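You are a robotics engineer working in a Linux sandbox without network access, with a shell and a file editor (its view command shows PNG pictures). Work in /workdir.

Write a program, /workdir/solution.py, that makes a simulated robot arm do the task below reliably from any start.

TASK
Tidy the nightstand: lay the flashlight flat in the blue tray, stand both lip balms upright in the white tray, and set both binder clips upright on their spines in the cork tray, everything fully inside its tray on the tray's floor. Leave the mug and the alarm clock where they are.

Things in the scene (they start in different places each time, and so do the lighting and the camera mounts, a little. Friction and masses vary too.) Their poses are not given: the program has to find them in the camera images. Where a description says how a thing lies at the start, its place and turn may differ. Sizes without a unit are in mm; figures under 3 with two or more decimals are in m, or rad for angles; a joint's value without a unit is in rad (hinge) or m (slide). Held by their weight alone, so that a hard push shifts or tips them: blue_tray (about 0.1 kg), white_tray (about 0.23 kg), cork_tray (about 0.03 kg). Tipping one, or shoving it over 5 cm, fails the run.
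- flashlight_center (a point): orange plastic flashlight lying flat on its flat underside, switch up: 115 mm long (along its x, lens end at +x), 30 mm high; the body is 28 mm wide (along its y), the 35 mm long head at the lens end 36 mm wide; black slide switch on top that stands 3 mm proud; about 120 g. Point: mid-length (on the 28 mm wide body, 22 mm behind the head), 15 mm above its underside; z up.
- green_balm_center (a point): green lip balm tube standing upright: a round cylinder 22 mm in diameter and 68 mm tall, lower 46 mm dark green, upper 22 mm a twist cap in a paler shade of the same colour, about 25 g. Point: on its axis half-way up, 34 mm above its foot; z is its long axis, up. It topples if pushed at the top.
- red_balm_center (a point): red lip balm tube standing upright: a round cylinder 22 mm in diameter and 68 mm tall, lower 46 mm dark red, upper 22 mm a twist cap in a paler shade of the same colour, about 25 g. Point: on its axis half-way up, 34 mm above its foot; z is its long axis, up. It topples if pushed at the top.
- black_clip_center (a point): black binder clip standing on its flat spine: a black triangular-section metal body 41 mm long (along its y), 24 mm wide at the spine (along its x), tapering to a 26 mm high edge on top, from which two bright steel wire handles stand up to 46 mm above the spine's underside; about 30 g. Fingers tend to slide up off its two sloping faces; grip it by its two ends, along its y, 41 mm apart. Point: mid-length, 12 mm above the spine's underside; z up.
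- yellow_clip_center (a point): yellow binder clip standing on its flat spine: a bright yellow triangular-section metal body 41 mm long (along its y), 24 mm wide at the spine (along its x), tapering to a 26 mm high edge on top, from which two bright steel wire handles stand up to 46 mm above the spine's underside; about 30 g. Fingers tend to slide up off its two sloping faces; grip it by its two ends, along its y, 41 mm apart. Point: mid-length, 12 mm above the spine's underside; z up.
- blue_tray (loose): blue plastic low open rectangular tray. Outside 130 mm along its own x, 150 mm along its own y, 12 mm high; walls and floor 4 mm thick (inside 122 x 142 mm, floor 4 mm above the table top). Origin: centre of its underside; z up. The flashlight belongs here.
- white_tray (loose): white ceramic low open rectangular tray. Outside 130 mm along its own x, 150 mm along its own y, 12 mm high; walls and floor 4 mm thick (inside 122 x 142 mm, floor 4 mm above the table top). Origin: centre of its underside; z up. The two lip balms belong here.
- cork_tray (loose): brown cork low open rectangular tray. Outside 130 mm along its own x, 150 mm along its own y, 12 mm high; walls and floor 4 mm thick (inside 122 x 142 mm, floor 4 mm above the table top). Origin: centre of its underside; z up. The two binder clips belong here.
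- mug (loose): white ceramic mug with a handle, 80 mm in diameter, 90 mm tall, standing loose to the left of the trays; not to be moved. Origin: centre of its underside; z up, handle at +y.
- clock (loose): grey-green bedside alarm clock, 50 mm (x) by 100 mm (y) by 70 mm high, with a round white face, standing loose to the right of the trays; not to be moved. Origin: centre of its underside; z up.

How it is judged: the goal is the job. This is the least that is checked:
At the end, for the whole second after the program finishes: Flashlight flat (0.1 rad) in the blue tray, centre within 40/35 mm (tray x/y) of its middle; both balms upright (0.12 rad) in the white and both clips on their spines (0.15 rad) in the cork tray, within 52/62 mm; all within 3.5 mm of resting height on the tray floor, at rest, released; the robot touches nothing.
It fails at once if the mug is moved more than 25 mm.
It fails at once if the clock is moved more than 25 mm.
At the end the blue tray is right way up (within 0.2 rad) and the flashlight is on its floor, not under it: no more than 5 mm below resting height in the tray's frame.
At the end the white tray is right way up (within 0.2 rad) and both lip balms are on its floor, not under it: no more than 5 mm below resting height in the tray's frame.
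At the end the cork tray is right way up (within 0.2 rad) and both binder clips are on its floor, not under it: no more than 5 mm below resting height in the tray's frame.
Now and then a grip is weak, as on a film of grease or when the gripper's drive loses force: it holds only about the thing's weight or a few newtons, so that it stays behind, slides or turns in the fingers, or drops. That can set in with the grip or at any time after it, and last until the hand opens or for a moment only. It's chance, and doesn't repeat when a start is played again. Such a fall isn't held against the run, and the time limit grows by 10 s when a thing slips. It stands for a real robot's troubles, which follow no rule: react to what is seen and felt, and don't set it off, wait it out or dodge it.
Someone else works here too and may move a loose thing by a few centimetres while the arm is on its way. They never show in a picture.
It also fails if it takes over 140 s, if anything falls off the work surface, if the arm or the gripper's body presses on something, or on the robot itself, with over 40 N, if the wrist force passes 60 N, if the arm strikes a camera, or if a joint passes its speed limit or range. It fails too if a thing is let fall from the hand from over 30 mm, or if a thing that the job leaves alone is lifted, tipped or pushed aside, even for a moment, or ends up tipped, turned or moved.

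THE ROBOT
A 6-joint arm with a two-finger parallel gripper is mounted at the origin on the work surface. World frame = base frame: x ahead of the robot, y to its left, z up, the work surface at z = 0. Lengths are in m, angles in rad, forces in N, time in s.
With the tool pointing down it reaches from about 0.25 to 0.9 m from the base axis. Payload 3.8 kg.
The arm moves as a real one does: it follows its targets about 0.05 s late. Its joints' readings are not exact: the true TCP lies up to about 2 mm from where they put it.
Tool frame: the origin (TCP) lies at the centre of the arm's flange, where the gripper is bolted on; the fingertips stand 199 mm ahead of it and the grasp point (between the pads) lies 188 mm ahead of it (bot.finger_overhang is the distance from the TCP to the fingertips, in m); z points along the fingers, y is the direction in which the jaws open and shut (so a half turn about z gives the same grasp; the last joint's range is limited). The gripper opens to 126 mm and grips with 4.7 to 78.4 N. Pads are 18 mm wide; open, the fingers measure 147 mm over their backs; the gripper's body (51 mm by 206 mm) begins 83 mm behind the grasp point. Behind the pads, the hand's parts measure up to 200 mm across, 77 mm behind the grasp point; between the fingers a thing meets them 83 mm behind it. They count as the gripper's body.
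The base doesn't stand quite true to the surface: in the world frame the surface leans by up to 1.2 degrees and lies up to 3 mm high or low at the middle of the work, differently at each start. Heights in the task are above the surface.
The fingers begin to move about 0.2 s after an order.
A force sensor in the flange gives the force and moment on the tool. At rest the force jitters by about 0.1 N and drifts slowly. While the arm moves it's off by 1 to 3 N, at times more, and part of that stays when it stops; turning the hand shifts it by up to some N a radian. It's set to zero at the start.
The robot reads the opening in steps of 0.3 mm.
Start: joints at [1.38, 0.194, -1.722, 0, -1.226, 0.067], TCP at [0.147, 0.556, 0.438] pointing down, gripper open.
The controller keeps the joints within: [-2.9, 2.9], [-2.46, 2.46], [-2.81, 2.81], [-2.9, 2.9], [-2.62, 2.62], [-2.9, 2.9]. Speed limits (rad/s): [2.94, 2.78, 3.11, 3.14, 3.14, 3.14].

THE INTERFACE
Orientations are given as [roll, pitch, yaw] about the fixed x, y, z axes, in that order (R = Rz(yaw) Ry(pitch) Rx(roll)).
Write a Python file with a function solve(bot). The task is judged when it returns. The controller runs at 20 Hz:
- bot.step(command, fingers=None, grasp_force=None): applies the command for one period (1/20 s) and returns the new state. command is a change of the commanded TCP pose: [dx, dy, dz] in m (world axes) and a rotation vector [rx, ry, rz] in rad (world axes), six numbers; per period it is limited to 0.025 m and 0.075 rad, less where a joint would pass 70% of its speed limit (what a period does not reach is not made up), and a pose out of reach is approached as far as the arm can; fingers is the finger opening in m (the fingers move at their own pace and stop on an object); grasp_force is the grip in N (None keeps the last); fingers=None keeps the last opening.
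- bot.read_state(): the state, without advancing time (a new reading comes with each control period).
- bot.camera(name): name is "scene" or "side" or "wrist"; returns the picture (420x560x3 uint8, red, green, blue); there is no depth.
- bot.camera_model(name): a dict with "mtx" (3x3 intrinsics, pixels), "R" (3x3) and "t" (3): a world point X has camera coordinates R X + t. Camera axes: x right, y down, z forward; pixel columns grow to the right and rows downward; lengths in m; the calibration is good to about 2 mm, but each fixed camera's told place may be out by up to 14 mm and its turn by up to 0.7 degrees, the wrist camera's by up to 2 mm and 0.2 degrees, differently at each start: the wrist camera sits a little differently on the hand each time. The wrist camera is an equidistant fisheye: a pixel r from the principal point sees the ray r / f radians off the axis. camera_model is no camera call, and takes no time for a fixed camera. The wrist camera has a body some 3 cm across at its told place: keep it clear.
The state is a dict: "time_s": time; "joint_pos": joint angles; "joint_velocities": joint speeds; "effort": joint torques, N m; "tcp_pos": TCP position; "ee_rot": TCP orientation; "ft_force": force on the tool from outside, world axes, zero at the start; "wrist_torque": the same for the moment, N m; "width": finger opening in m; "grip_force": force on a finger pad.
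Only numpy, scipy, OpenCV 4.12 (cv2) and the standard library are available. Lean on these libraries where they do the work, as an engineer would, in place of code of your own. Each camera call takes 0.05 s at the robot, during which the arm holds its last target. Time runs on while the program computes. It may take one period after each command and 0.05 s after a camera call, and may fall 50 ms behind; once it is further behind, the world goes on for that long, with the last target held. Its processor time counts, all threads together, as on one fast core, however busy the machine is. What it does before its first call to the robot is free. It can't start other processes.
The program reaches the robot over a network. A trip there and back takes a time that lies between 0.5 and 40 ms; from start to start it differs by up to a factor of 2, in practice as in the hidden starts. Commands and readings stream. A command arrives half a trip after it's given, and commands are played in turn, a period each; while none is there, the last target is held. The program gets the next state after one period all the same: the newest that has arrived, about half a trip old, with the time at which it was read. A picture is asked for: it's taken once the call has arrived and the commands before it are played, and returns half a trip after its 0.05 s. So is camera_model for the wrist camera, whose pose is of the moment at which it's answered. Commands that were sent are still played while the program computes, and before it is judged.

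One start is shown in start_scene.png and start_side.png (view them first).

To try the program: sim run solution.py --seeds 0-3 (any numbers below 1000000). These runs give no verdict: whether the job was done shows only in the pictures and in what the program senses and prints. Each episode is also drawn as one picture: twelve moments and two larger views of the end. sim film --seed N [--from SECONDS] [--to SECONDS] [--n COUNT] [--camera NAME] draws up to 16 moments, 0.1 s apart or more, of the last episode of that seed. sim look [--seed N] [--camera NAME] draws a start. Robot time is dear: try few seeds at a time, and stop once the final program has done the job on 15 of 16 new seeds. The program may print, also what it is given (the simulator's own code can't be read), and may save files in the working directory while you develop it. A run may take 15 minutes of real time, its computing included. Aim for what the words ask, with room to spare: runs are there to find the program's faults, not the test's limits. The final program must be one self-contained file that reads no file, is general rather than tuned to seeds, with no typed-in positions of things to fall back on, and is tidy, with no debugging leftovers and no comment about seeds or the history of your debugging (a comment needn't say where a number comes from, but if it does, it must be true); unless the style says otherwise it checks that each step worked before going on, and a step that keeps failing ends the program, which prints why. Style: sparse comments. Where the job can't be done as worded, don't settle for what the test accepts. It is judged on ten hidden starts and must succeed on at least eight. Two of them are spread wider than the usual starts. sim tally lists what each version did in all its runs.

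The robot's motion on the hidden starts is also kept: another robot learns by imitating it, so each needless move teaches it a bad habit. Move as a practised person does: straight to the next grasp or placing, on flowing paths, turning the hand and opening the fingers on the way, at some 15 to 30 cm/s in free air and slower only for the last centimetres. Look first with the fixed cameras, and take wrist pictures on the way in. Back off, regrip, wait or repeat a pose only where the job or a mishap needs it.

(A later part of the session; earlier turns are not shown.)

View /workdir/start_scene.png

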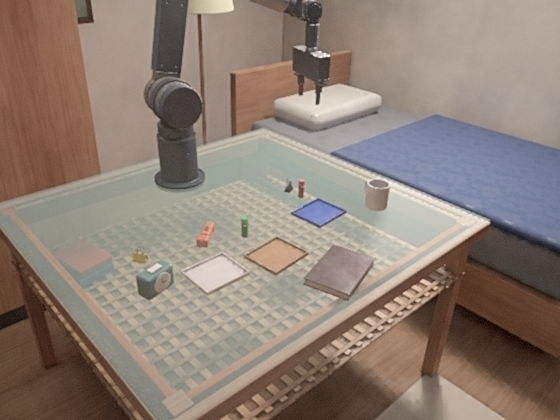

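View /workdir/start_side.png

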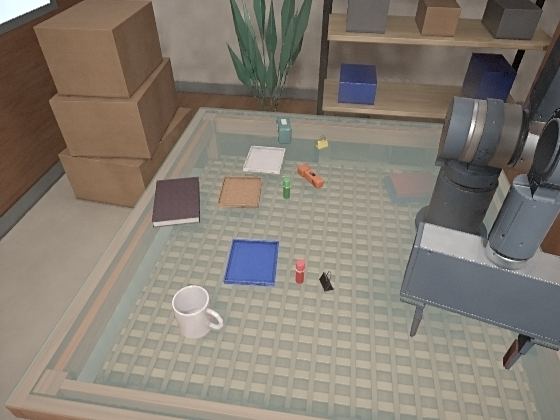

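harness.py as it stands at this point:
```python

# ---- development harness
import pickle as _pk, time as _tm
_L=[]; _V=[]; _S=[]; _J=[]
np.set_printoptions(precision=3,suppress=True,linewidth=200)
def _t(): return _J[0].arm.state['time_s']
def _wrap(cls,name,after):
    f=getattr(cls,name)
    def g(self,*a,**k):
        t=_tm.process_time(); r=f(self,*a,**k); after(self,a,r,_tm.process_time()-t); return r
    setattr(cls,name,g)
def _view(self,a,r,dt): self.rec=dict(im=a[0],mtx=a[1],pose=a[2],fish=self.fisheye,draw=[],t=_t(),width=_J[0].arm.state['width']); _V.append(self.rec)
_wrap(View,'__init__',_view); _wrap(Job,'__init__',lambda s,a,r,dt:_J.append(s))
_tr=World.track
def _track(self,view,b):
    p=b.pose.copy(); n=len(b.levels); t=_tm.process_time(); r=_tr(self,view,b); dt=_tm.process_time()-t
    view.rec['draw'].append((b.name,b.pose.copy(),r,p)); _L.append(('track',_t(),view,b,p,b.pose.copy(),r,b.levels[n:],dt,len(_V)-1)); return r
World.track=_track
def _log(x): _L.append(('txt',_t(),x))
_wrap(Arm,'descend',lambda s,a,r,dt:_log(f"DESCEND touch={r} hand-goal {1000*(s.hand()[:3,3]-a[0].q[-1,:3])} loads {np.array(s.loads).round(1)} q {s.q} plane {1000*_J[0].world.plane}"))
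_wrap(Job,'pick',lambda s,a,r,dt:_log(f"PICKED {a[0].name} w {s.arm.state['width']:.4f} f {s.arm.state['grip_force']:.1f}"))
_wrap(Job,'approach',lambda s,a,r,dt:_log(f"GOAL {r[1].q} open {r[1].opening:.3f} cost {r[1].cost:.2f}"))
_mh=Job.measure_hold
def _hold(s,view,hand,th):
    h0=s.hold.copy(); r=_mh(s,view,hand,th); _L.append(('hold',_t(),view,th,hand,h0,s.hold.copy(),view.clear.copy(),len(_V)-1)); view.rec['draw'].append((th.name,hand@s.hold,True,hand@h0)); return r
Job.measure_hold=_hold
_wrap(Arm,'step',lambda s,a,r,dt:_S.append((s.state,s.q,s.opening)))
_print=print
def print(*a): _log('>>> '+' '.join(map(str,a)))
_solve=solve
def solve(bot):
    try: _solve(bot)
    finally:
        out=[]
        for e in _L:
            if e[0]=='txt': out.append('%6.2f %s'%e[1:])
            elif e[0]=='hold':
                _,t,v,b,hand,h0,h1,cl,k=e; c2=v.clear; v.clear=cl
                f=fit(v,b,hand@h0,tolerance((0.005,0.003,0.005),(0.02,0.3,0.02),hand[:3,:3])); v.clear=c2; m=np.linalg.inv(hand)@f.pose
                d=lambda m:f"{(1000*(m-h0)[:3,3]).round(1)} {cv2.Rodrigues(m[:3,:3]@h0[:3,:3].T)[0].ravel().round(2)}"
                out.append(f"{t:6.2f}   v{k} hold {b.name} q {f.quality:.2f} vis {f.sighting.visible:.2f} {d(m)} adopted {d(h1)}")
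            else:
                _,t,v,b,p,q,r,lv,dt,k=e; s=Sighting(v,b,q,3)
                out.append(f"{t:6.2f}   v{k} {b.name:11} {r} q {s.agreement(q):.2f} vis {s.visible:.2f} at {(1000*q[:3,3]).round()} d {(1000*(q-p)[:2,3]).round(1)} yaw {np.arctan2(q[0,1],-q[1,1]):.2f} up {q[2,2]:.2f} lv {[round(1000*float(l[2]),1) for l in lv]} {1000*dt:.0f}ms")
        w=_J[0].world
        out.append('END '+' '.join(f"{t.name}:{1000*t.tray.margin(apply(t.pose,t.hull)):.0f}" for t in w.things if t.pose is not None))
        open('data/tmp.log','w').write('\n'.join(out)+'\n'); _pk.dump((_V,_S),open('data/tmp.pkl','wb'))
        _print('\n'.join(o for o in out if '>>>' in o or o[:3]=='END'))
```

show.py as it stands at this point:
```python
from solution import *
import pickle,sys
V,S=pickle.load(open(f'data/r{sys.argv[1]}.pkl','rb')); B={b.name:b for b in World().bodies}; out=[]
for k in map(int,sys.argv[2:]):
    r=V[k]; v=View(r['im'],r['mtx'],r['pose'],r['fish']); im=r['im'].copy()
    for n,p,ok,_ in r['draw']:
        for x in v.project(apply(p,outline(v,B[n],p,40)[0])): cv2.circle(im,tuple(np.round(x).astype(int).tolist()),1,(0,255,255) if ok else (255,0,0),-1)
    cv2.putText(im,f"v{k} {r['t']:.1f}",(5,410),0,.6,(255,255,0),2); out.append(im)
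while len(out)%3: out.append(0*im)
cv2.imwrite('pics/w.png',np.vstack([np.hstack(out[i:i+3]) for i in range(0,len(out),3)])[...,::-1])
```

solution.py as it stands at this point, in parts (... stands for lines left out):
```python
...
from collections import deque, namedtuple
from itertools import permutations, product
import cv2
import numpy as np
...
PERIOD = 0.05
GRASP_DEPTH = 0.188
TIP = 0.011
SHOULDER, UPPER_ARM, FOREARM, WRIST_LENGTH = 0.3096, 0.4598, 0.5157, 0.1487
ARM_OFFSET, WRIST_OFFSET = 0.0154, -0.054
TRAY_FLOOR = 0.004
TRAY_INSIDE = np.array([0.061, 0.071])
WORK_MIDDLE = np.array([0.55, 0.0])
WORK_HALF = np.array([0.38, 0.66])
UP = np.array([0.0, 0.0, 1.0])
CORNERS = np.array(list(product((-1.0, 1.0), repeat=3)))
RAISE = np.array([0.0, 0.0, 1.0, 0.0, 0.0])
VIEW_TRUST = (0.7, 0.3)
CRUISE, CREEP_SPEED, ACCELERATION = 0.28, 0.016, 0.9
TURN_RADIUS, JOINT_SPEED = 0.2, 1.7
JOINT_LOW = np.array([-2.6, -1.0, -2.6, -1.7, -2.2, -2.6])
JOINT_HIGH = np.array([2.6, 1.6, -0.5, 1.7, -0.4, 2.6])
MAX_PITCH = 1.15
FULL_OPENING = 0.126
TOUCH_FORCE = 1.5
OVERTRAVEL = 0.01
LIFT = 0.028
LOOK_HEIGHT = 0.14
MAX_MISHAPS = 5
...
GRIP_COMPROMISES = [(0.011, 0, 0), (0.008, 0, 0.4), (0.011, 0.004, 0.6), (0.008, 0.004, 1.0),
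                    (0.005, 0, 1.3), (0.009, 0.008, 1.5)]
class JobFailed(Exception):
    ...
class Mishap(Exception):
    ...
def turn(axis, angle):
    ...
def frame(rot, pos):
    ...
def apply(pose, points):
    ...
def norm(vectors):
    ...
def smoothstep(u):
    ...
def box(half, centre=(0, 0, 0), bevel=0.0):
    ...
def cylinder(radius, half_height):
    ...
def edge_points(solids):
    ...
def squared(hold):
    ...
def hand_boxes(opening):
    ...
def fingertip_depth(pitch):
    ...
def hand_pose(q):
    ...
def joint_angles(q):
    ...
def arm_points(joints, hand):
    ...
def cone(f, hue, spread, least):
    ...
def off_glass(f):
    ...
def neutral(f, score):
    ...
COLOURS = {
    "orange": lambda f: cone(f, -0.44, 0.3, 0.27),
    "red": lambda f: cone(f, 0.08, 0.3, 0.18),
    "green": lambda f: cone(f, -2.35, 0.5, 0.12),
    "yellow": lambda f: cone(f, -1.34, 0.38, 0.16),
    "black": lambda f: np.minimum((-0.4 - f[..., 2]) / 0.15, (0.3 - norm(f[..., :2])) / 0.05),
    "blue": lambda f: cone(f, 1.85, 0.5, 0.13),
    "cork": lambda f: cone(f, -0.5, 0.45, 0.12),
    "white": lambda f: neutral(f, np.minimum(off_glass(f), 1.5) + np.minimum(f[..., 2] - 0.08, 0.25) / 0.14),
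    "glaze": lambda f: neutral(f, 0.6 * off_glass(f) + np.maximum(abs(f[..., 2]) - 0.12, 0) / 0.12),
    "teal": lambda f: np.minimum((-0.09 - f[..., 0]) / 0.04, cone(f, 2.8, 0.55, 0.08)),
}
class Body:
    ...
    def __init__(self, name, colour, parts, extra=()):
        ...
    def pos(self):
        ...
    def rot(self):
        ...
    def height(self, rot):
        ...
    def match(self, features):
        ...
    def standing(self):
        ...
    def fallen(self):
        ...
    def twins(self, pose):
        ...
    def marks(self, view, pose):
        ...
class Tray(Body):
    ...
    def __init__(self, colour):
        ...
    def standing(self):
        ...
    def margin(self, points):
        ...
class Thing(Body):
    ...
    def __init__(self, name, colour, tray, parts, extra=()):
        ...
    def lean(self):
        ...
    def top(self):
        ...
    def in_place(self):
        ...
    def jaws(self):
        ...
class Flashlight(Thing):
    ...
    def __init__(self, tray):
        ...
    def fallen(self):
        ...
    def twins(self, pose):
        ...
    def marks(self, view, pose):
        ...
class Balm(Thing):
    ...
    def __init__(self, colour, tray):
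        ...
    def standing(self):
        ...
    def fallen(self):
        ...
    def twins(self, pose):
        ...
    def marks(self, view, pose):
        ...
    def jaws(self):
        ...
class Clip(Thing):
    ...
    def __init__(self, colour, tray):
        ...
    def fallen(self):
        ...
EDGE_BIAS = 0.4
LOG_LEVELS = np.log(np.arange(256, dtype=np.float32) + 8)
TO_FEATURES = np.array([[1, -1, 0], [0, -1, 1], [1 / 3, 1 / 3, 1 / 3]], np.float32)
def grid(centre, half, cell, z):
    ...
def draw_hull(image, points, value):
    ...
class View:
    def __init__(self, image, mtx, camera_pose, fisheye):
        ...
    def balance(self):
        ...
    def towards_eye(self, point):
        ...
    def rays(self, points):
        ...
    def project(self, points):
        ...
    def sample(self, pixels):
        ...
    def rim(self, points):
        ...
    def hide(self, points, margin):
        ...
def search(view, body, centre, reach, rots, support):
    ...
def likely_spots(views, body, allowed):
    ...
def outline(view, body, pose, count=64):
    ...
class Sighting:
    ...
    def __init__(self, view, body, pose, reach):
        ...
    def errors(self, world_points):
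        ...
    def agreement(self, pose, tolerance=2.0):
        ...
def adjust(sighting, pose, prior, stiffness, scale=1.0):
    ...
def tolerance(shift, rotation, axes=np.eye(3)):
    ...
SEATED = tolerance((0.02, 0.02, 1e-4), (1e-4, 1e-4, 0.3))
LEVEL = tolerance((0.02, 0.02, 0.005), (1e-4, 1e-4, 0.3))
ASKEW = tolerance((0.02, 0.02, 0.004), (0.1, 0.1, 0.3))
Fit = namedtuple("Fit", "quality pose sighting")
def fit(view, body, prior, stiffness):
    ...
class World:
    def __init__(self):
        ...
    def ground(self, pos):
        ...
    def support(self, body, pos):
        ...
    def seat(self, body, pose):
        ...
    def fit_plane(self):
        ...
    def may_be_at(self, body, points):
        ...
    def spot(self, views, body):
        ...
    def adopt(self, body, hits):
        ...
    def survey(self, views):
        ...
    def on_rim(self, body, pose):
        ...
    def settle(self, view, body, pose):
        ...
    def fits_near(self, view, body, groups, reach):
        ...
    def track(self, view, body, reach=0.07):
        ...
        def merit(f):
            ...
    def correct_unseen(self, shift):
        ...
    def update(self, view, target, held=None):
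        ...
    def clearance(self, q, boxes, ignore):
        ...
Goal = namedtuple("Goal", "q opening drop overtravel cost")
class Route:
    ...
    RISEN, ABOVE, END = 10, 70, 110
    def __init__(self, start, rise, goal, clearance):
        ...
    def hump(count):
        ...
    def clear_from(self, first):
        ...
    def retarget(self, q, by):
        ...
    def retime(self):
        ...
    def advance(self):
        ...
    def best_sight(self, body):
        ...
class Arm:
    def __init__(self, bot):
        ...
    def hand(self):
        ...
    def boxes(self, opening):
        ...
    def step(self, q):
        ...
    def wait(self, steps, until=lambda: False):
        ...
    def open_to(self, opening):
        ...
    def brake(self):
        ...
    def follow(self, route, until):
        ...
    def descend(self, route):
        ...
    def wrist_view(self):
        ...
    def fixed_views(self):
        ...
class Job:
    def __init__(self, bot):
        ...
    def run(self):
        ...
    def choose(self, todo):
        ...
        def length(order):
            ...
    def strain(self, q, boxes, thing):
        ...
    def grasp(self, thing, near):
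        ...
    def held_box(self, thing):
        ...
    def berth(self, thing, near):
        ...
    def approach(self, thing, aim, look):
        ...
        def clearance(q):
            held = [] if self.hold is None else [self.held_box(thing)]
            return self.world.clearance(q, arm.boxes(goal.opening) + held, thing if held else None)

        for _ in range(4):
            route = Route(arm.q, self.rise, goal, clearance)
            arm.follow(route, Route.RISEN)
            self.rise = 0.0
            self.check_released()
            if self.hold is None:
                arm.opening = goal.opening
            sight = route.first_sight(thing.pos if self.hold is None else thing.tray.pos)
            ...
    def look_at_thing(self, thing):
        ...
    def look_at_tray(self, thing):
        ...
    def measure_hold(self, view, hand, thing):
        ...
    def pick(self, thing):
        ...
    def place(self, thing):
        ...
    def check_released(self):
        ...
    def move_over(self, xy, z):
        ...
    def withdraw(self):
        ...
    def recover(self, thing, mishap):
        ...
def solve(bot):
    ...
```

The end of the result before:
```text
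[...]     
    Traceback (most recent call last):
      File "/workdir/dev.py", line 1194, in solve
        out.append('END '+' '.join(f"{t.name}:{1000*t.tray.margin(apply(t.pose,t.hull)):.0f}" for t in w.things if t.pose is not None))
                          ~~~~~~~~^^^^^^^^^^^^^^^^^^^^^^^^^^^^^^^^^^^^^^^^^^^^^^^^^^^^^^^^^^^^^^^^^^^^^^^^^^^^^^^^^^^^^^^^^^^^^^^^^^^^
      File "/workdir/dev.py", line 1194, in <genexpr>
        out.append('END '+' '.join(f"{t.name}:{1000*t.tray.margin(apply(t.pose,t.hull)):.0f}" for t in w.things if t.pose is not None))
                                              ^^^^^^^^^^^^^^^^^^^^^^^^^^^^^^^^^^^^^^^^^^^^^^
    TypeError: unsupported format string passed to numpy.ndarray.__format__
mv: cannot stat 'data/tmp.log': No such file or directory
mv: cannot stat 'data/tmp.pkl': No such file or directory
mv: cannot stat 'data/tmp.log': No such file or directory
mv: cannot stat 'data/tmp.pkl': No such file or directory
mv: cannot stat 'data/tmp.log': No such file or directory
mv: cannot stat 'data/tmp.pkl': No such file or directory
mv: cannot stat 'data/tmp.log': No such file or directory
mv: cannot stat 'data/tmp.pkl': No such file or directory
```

```bash
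cd /workdir; sed -i 's/route.first_sight(thing.pos if self.hold is None else thing.tray.pos)/route.best_sight(thing if self.hold is None else thing.tray)/' solution.py; sed -i 's/apply(t.pose,t.hull)):.0f/apply(t.pose,t.hull)).min():.0f/' harness.py
cat > go.sh <<'E'
#!/bin/bash
cat solution.py harness.py $EXTRA > dev.py
for s in "$@"; do sim run dev.py --seeds $s | grep -v -E "^1 run|printed:" | sed 's/(forces.*limit)//' | tee data/out.txt; mv data/tmp.log data/r$s.log; mv data/tmp.pkl data/r$s.pkl; grep -q Traceback data/out.txt && break; done; true
E
./go.sh 1 2 3 4
```

```text
seed 1: stopped at 29.67 s: the program stopped with an error, or used up its computing time (29.67 s, 0.2 s of it while the program computed)
  peaks : {'wrist_N': 55.36, 'joint_speed': 0.32}
    Traceback (most recent call last):
      File "/workdir/dev.py", line 924, in run
        self.pick(thing)
        ~~~~~~~~~^^^^^^^
      File "/workdir/dev.py", line 1158, in g
        t=_tm.process_time(); r=f(self,*a,**k); after(self,a,r,_tm.process_time()-t); return r
                                ~^^^^^^^^^^^^^
      File "/workdir/dev.py", line 1083, in pick
        raise Mishap(f"the fingers closed to {1000 * closed:.0f} mm")
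    program.Mishap: the fingers closed to 38 mm
    
    During handling of the above exception, another exception occurred:
    
    Traceback (most recent call last):
      File "/workdir/dev.py", line 1180, in solve
        try: _solve(bot)
             ~~~~~~^^^^^
      File "/workdir/dev.py", line 1145, in solve
        Job(bot).run()
        ~~~~~~~~~~~~^^
      File "/workdir/dev.py", line 929, in run
        self.recover(self.released or thing, mishap)
        ~~~~~~~~~~~~^^^^^^^^^^^^^^^^^^^^^^^^^^^^^^^^
      File "/workdir/dev.py", line 1134, in recover
        if world.track(arm.wrist_view()[0], thing, height):
           ~~~~~~~~~~~^^^^^^^^^^^^^^^^^^^^^^^^^^^^^^^^^^^^
    TypeError: _track() takes 3 positional arguments but 4 were given
     28.60 >>> Trouble with the flashlight: the fingers closed to 38 mm.
    END flashlight:-282 green balm:26 red balm:29 black clip:23 yellow clip:20
seed 1 drawn, picture: /workdir/pics/film_32_1.png
```

```bash
cd /workdir; sed -i 's/def _track(self,view,b):/def _track(self,view,b,*a):/; s/r=_tr(self,view,b);/r=_tr(self,view,b,*a);/' harness.py; cat data/r1.log; cat > tr.py <<'E'
import pickle,numpy as np,sys
V,S=pickle.load(open(f'data/r{sys.argv[1]}.pkl','rb'))
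from solution import turn
for s,q,o in S:
    t=s['time_s']; r=s['ee_rot']; p=s['tcp_pos']+.188*(turn(2,r[2])@turn(1,r[1])@turn(0,r[0]))[:,2]
    if float(sys.argv[2])<t<float(sys.argv[3]): print('%.2f cmd %.1f z %.1f'%(t,q[2]*1e3,p[2]*1e3),s['ft_force'].round(1),round(s['width']*1e3,1),round(s['grip_force'],1),round(o,3))
E
```

```text
  1.93   v2 black clip  True q 0.97 vis 1.00 at [488. 375.   8.] d [-3.5 -0.4] yaw -2.84 up 1.00 lv [-5.1] 20ms
  2.44   v3 black clip  True q 0.95 vis 1.00 at [487. 376.   8.] d [-1.3  1. ] yaw -2.84 up 1.00 lv [-3.7] 8ms
  2.44 GOAL [0.487 0.376 0.013 0.304 0.   ] open 0.063 cost 0.02
  3.04 DESCEND touch=False hand-goal [0.818 0.825 3.238] loads [ 0.2  0.1 -0.1 -0.1  0.2  0.3  0.1  0.2] q [0.487 0.376 0.013 0.304 0.   ] plane [-1.134  1.135 -6.805]
  3.44 PICKED black clip w 0.0409 f 10.0
  4.87   v4 hold black clip q 0.80 vis 0.62 [ 1.3 -0.  -1.2] [ 0.   -0.05 -0.  ] adopted [0. 0. 0.] [0. 0. 0.]
  4.87   v4 cork tray   True q 1.00 vis 0.86 at [687. 119.   2.] d [ 3.8 -1.5] yaw -3.07 up 1.00 lv [-6.6] 36ms
  5.28   v5 hold black clip q 0.79 vis 0.61 [ 1.1 -0.1 -0.7] [-0.   -0.04  0.  ] adopted [0. 0. 0.] [0. 0. 0.]
  5.28   v5 cork tray   True q 0.91 vis 0.83 at [686. 121.   2.] d [-1.   2.2] yaw -3.07 up 1.00 lv [-4.2] 5ms
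  5.28 GOAL [ 0.66   0.119  0.008  0.068 -0.002] open 0.061 cost -0.09
  6.33 DESCEND touch=True hand-goal [0.692 0.311 7.202] loads [-0.1  0.4  0.3 -0.2 -0.1 -0.2 12.5 19.7] q [ 0.66   0.119  0.015  0.068 -0.002] plane [-2.614 -5.35  -5.469]
  7.15   v6 cork tray   True q 0.98 vis 0.84 at [686. 121.   2.] d [ 0.4 -0.3] yaw -3.08 up 1.00 lv [-5.8] 7ms
  7.15   v6 black clip  True q 0.78 vis 1.00 at [660. 120.  12.] d [0.7 0.5] yaw -3.06 up 1.00 lv [] 8ms
  8.28   v7 green balm  True q 0.88 vis 1.00 at [507.  19.  30.] d [-2.5  0.3] yaw 3.08 up 1.00 lv [-5.5] 12ms
  8.28   v7 yellow clip True q 0.95 vis 1.00 at [403. 172.   8.] d [-3.9  4.2] yaw -0.50 up 1.00 lv [-6.3] 16ms
  8.59   v8 yellow clip True q 0.98 vis 1.00 at [404. 173.   8.] d [0.7 0.7] yaw -0.51 up 1.00 lv [-0.7] 7ms
  8.59 GOAL [ 0.404  0.173  0.013 -0.512  0.   ] open 0.063 cost 0.14
  9.24 DESCEND touch=False hand-goal [0.588 1.351 2.651] loads [-0.8 -1.  -0.5 -0.5 -0.2  0.6  0.8  0.1] q [ 0.404  0.173  0.013 -0.512  0.   ] plane [-3.753 -4.5   -2.892]
  9.64 PICKED yellow clip w 0.0409 f 10.0
 11.02   v9 hold yellow clip q 0.88 vis 0.62 [ 1.1  0.  -1.9] [-0.   -0.02  0.  ] adopted [0. 0. 0.] [0. 0. 0.]
 11.02   v9 black clip  True q 0.83 vis 1.00 at [660. 120.  11.] d [0.1 0.3] yaw -3.10 up 1.00 lv [] 5ms
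 11.02   v9 cork tray   True q 1.00 vis 0.98 at [686. 121.   1.] d [-0.7  0.1] yaw -3.08 up 1.00 lv [-5.8] 8ms
 11.58   v10 hold yellow clip q 0.80 vis 0.62 [ 1.3  0.1 -1.7] [-0.   -0.05  0.  ] adopted [0. 0. 0.] [0. 0. 0.]
 11.58   v10 cork tray   True q 1.00 vis 0.56 at [686. 121.   1.] d [ 0.1 -0.1] yaw -3.08 up 1.00 lv [-5.0] 5ms
 11.58 GOAL [ 0.712  0.122  0.007  0.065 -0.002] open 0.061 cost 0.43
 12.78 DESCEND touch=True hand-goal [ 0.813 -0.03   5.518] loads [ 0.5  0.5  0.4  0.1  0.7  0.6 11.7 16.1] q [ 0.712  0.122  0.013  0.065 -0.002] plane [-3.825 -4.975 -2.871]
 13.61   v11 yellow clip True q 0.97 vis 1.00 at [715. 123.  11.] d [1.1 0.5] yaw 0.06 up 1.00 lv [-3.7] 4ms
 14.53   v12 blue tray   True q 1.00 vis 0.64 at [678. -85.   1.] d [ 6.2 -7.7] yaw -3.08 up 1.00 lv [-5.8] 33ms
 14.53   v12 red balm    True q 0.97 vis 1.00 at [ 529. -124.   29.] d [-1.9 -5.3] yaw -3.07 up 1.00 lv [-6.5] 15ms
 14.53   v12 green balm  True q 0.98 vis 1.00 at [502.  20.  29.] d [-4.6  1.7] yaw -3.14 up 1.00 lv [-7.2] 4ms
 14.84   v13 red balm    True q 0.98 vis 1.00 at [ 531. -124.   29.] d [ 1.4 -0.2] yaw -3.05 up 1.00 lv [-6.8] 8ms
 14.84   v13 green balm  True q 0.94 vis 1.00 at [504.  21.  29.] d [1.3 0.2] yaw -3.02 up 1.00 lv [-8.8] 5ms
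 14.84 GOAL [0.504 0.021 0.037 0.    0.   ] open 0.044 cost 0.00
 15.49 DESCEND touch=False hand-goal [1.086 0.692 2.42 ] loads [-0.3 -1.1 -0.7 -0.3 -0.3  0.3  0.8  0.1] q [0.504 0.021 0.037 0.    0.   ] plane [-5.398 -2.343  2.849]
 15.89 PICKED green balm w 0.0215 f 10.0
 17.17   v14 hold green balm q 0.88 vis 0.23 [-0.5 -0.1  0.4] [-0.   -0.03 -0.  ] adopted [0. 0. 0.] [0. 0. 0.]
 17.17   v14 red balm    True q 0.95 vis 1.00 at [ 530. -117.   28.] d [-0.8  7.1] yaw -2.99 up 1.00 lv [-9.2] 5ms
 17.17   v14 white tray  True q 1.00 vis 0.80 at [ 525. -249.    1.] d [-2.5  1.7] yaw -3.03 up 1.00 lv [-3.2] 31ms
 17.58   v15 hold green balm q 0.81 vis 0.25 [-1.1 -0.3  0.6] [-0.   -0.01 -0.  ] adopted [0. 0. 0.] [0. 0. 0.]
 17.58   v15 red balm    True q 0.91 vis 1.00 at [ 529. -116.   29.] d [-0.5  0.8] yaw 3.13 up 1.00 lv [-7.5] 5ms
 17.58   v15 blue tray   True q 1.00 vis 0.61 at [679. -82.   0.] d [0.7 3.3] yaw -3.09 up 1.00 lv [-4.9] 1ms
 17.58   v15 white tray  True q 0.91 vis 0.73 at [ 525. -249.    1.] d [ 0.4 -0.1] yaw -3.03 up 1.00 lv [-2.5] 7ms
 17.58 GOAL [ 0.522 -0.218  0.032 -0.146 -0.002] open 0.042 cost -0.02
 18.53 DESCEND touch=True hand-goal [0.95  0.094 9.134] loads [ 0.5  0.5  0.6  0.3  0.5  0.2 18.6 16.1] q [ 0.522 -0.218  0.041 -0.146 -0.002] plane [-5.036 -2.907  0.311]
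 19.36   v16 white tray  True q 0.98 vis 0.73 at [ 525. -249.    1.] d [ 0.4 -0. ] yaw -3.03 up 1.00 lv [-3.6] 4ms
 19.36   v16 red balm    True q 0.92 vis 1.00 at [ 530. -117.   29.] d [ 0.9 -0.8] yaw 3.02 up 1.00 lv [-7.5] 4ms
 19.36   v16 green balm  True q 0.83 vis 1.00 at [ 522. -218.   33.] d [0.  0.2] yaw 3.00 up 1.00 lv [-9.8] 8ms
 19.62   v17 white tray  True q 0.98 vis 0.80 at [ 525. -249.    1.] d [-0.4  0.1] yaw -3.02 up 1.00 lv [-2.9] 4ms
 19.62   v17 blue tray   True q 0.93 vis 0.64 at [679. -82.   1.] d [-0.3  0.4] yaw -3.08 up 1.00 lv [-4.6] 8ms
 19.62   v17 red balm    True q 0.89 vis 1.00 at [ 530. -117.   29.] d [-0.4  0. ] yaw -3.05 up 1.00 lv [-9.2] 4ms
 20.15   v18 white tray  True q 0.96 vis 0.89 at [ 524. -252.    1.] d [-0.5 -2.9] yaw -3.03 up 1.00 lv [-5.0] 4ms
 20.15   v18 green balm  True q 0.91 vis 1.00 at [ 522. -220.   33.] d [-0.5 -2. ] yaw 2.89 up 1.00 lv [-9.2] 8ms
 20.15   v18 red balm    True q 0.95 vis 1.00 at [ 530. -119.   29.] d [-0.  -2.6] yaw -2.99 up 1.00 lv [-10.2] 4ms
 20.15 GOAL [ 0.53  -0.119  0.037 -0.262  0.   ] open 0.044 cost 0.00
 20.80 DESCEND touch=False hand-goal [0.847 0.972 1.876] loads [-1.4 -0.5  0.  -0.   0.2  1.   0.2  0.1] q [ 0.53  -0.119  0.037 -0.262  0.   ] plane [-5.332 -1.283  0.189]
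 21.20 PICKED red balm w 0.0218 f 10.0
 22.02   v19 hold red balm q 0.69 vis 0.25 [-0.9 -0.1  0.3] [-0.   -0.01 -0.  ] adopted [0. 0. 0.] [0. 0. 0.]
 22.02   v19 green balm  True q 0.89 vis 0.84 at [ 521. -217.   32.] d [-0.4  2.4] yaw 2.81 up 1.00 lv [-9.8] 10ms
 22.02   v19 blue tray   True q 0.89 vis 0.86 at [678. -82.   0.] d [-0.5 -0.6] yaw -3.09 up 1.00 lv [-6.7] 5ms
 22.02   v19 white tray  True q 0.98 vis 0.80 at [ 524. -249.    0.] d [0.2 3.1] yaw -3.03 up 1.00 lv [-3.6] 6ms
 22.63   v20 hold red balm q 1.00 vis 0.25 [-1.4 -0.   0.4] [-0. -0.  0.] adopted [0. 0. 0.] [0. 0. 0.]
 22.63   v20 green balm  True q 0.90 vis 0.61 at [ 521. -214.   32.] d [-0.8  3.8] yaw 2.58 up 1.00 lv [] 5ms
 22.63   v20 white tray  True q 0.90 vis 0.64 at [ 525. -247.    0.] d [0.9 1.6] yaw -3.02 up 1.00 lv [-2.5] 3ms
 22.63 GOAL [ 0.529 -0.278  0.031 -0.406 -0.001] open 0.042 cost 0.18
 23.53 DESCEND touch=True hand-goal [ 0.796 -0.01  10.322] loads [ 0.   0.1  0.4  0.4  0.3  0.1  3.6 19.2] q [ 0.529 -0.278  0.042 -0.406 -0.001] plane [-5.382 -1.686  1.83 ]
 24.36   v21 white tray  True q 0.98 vis 0.66 at [ 526. -247.    0.] d [ 0.2 -0.1] yaw -3.03 up 1.00 lv [-3.4] 5ms
 24.36   v21 red balm    True q 0.91 vis 1.00 at [ 530. -277.   32.] d [-0.1  0.3] yaw 2.60 up 1.00 lv [-11.4] 8ms
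 25.52   v22 flashlight  True q 0.95 vis 1.00 at [ 394. -398.    8.] d [3. 6.] yaw 0.99 up 1.00 lv [-9.6] 40ms
 26.15   v23 flashlight  True q 0.88 vis 0.83 at [ 399. -396.    8.] d [4.8 2. ] yaw 0.99 up 1.00 lv [-7.3] 8ms
 26.15 GOAL [ 0.397 -0.4    0.011 -2.156  0.   ] open 0.050 cost 0.28
 26.75 DESCEND touch=True hand-goal [-1.145 -0.64   2.811] loads [-0.7 -0.8 -1.3 -0.4 -0.1  0.9 27.4 57.9] q [ 0.397 -0.4    0.014 -2.156  0.   ] plane [-5.622  0.602  3.677]
 28.60 >>> Trouble with the flashlight: the fingers closed to 38 mm.
END flashlight:-282 green balm:26 red balm:29 black clip:23 yellow clip:20
```

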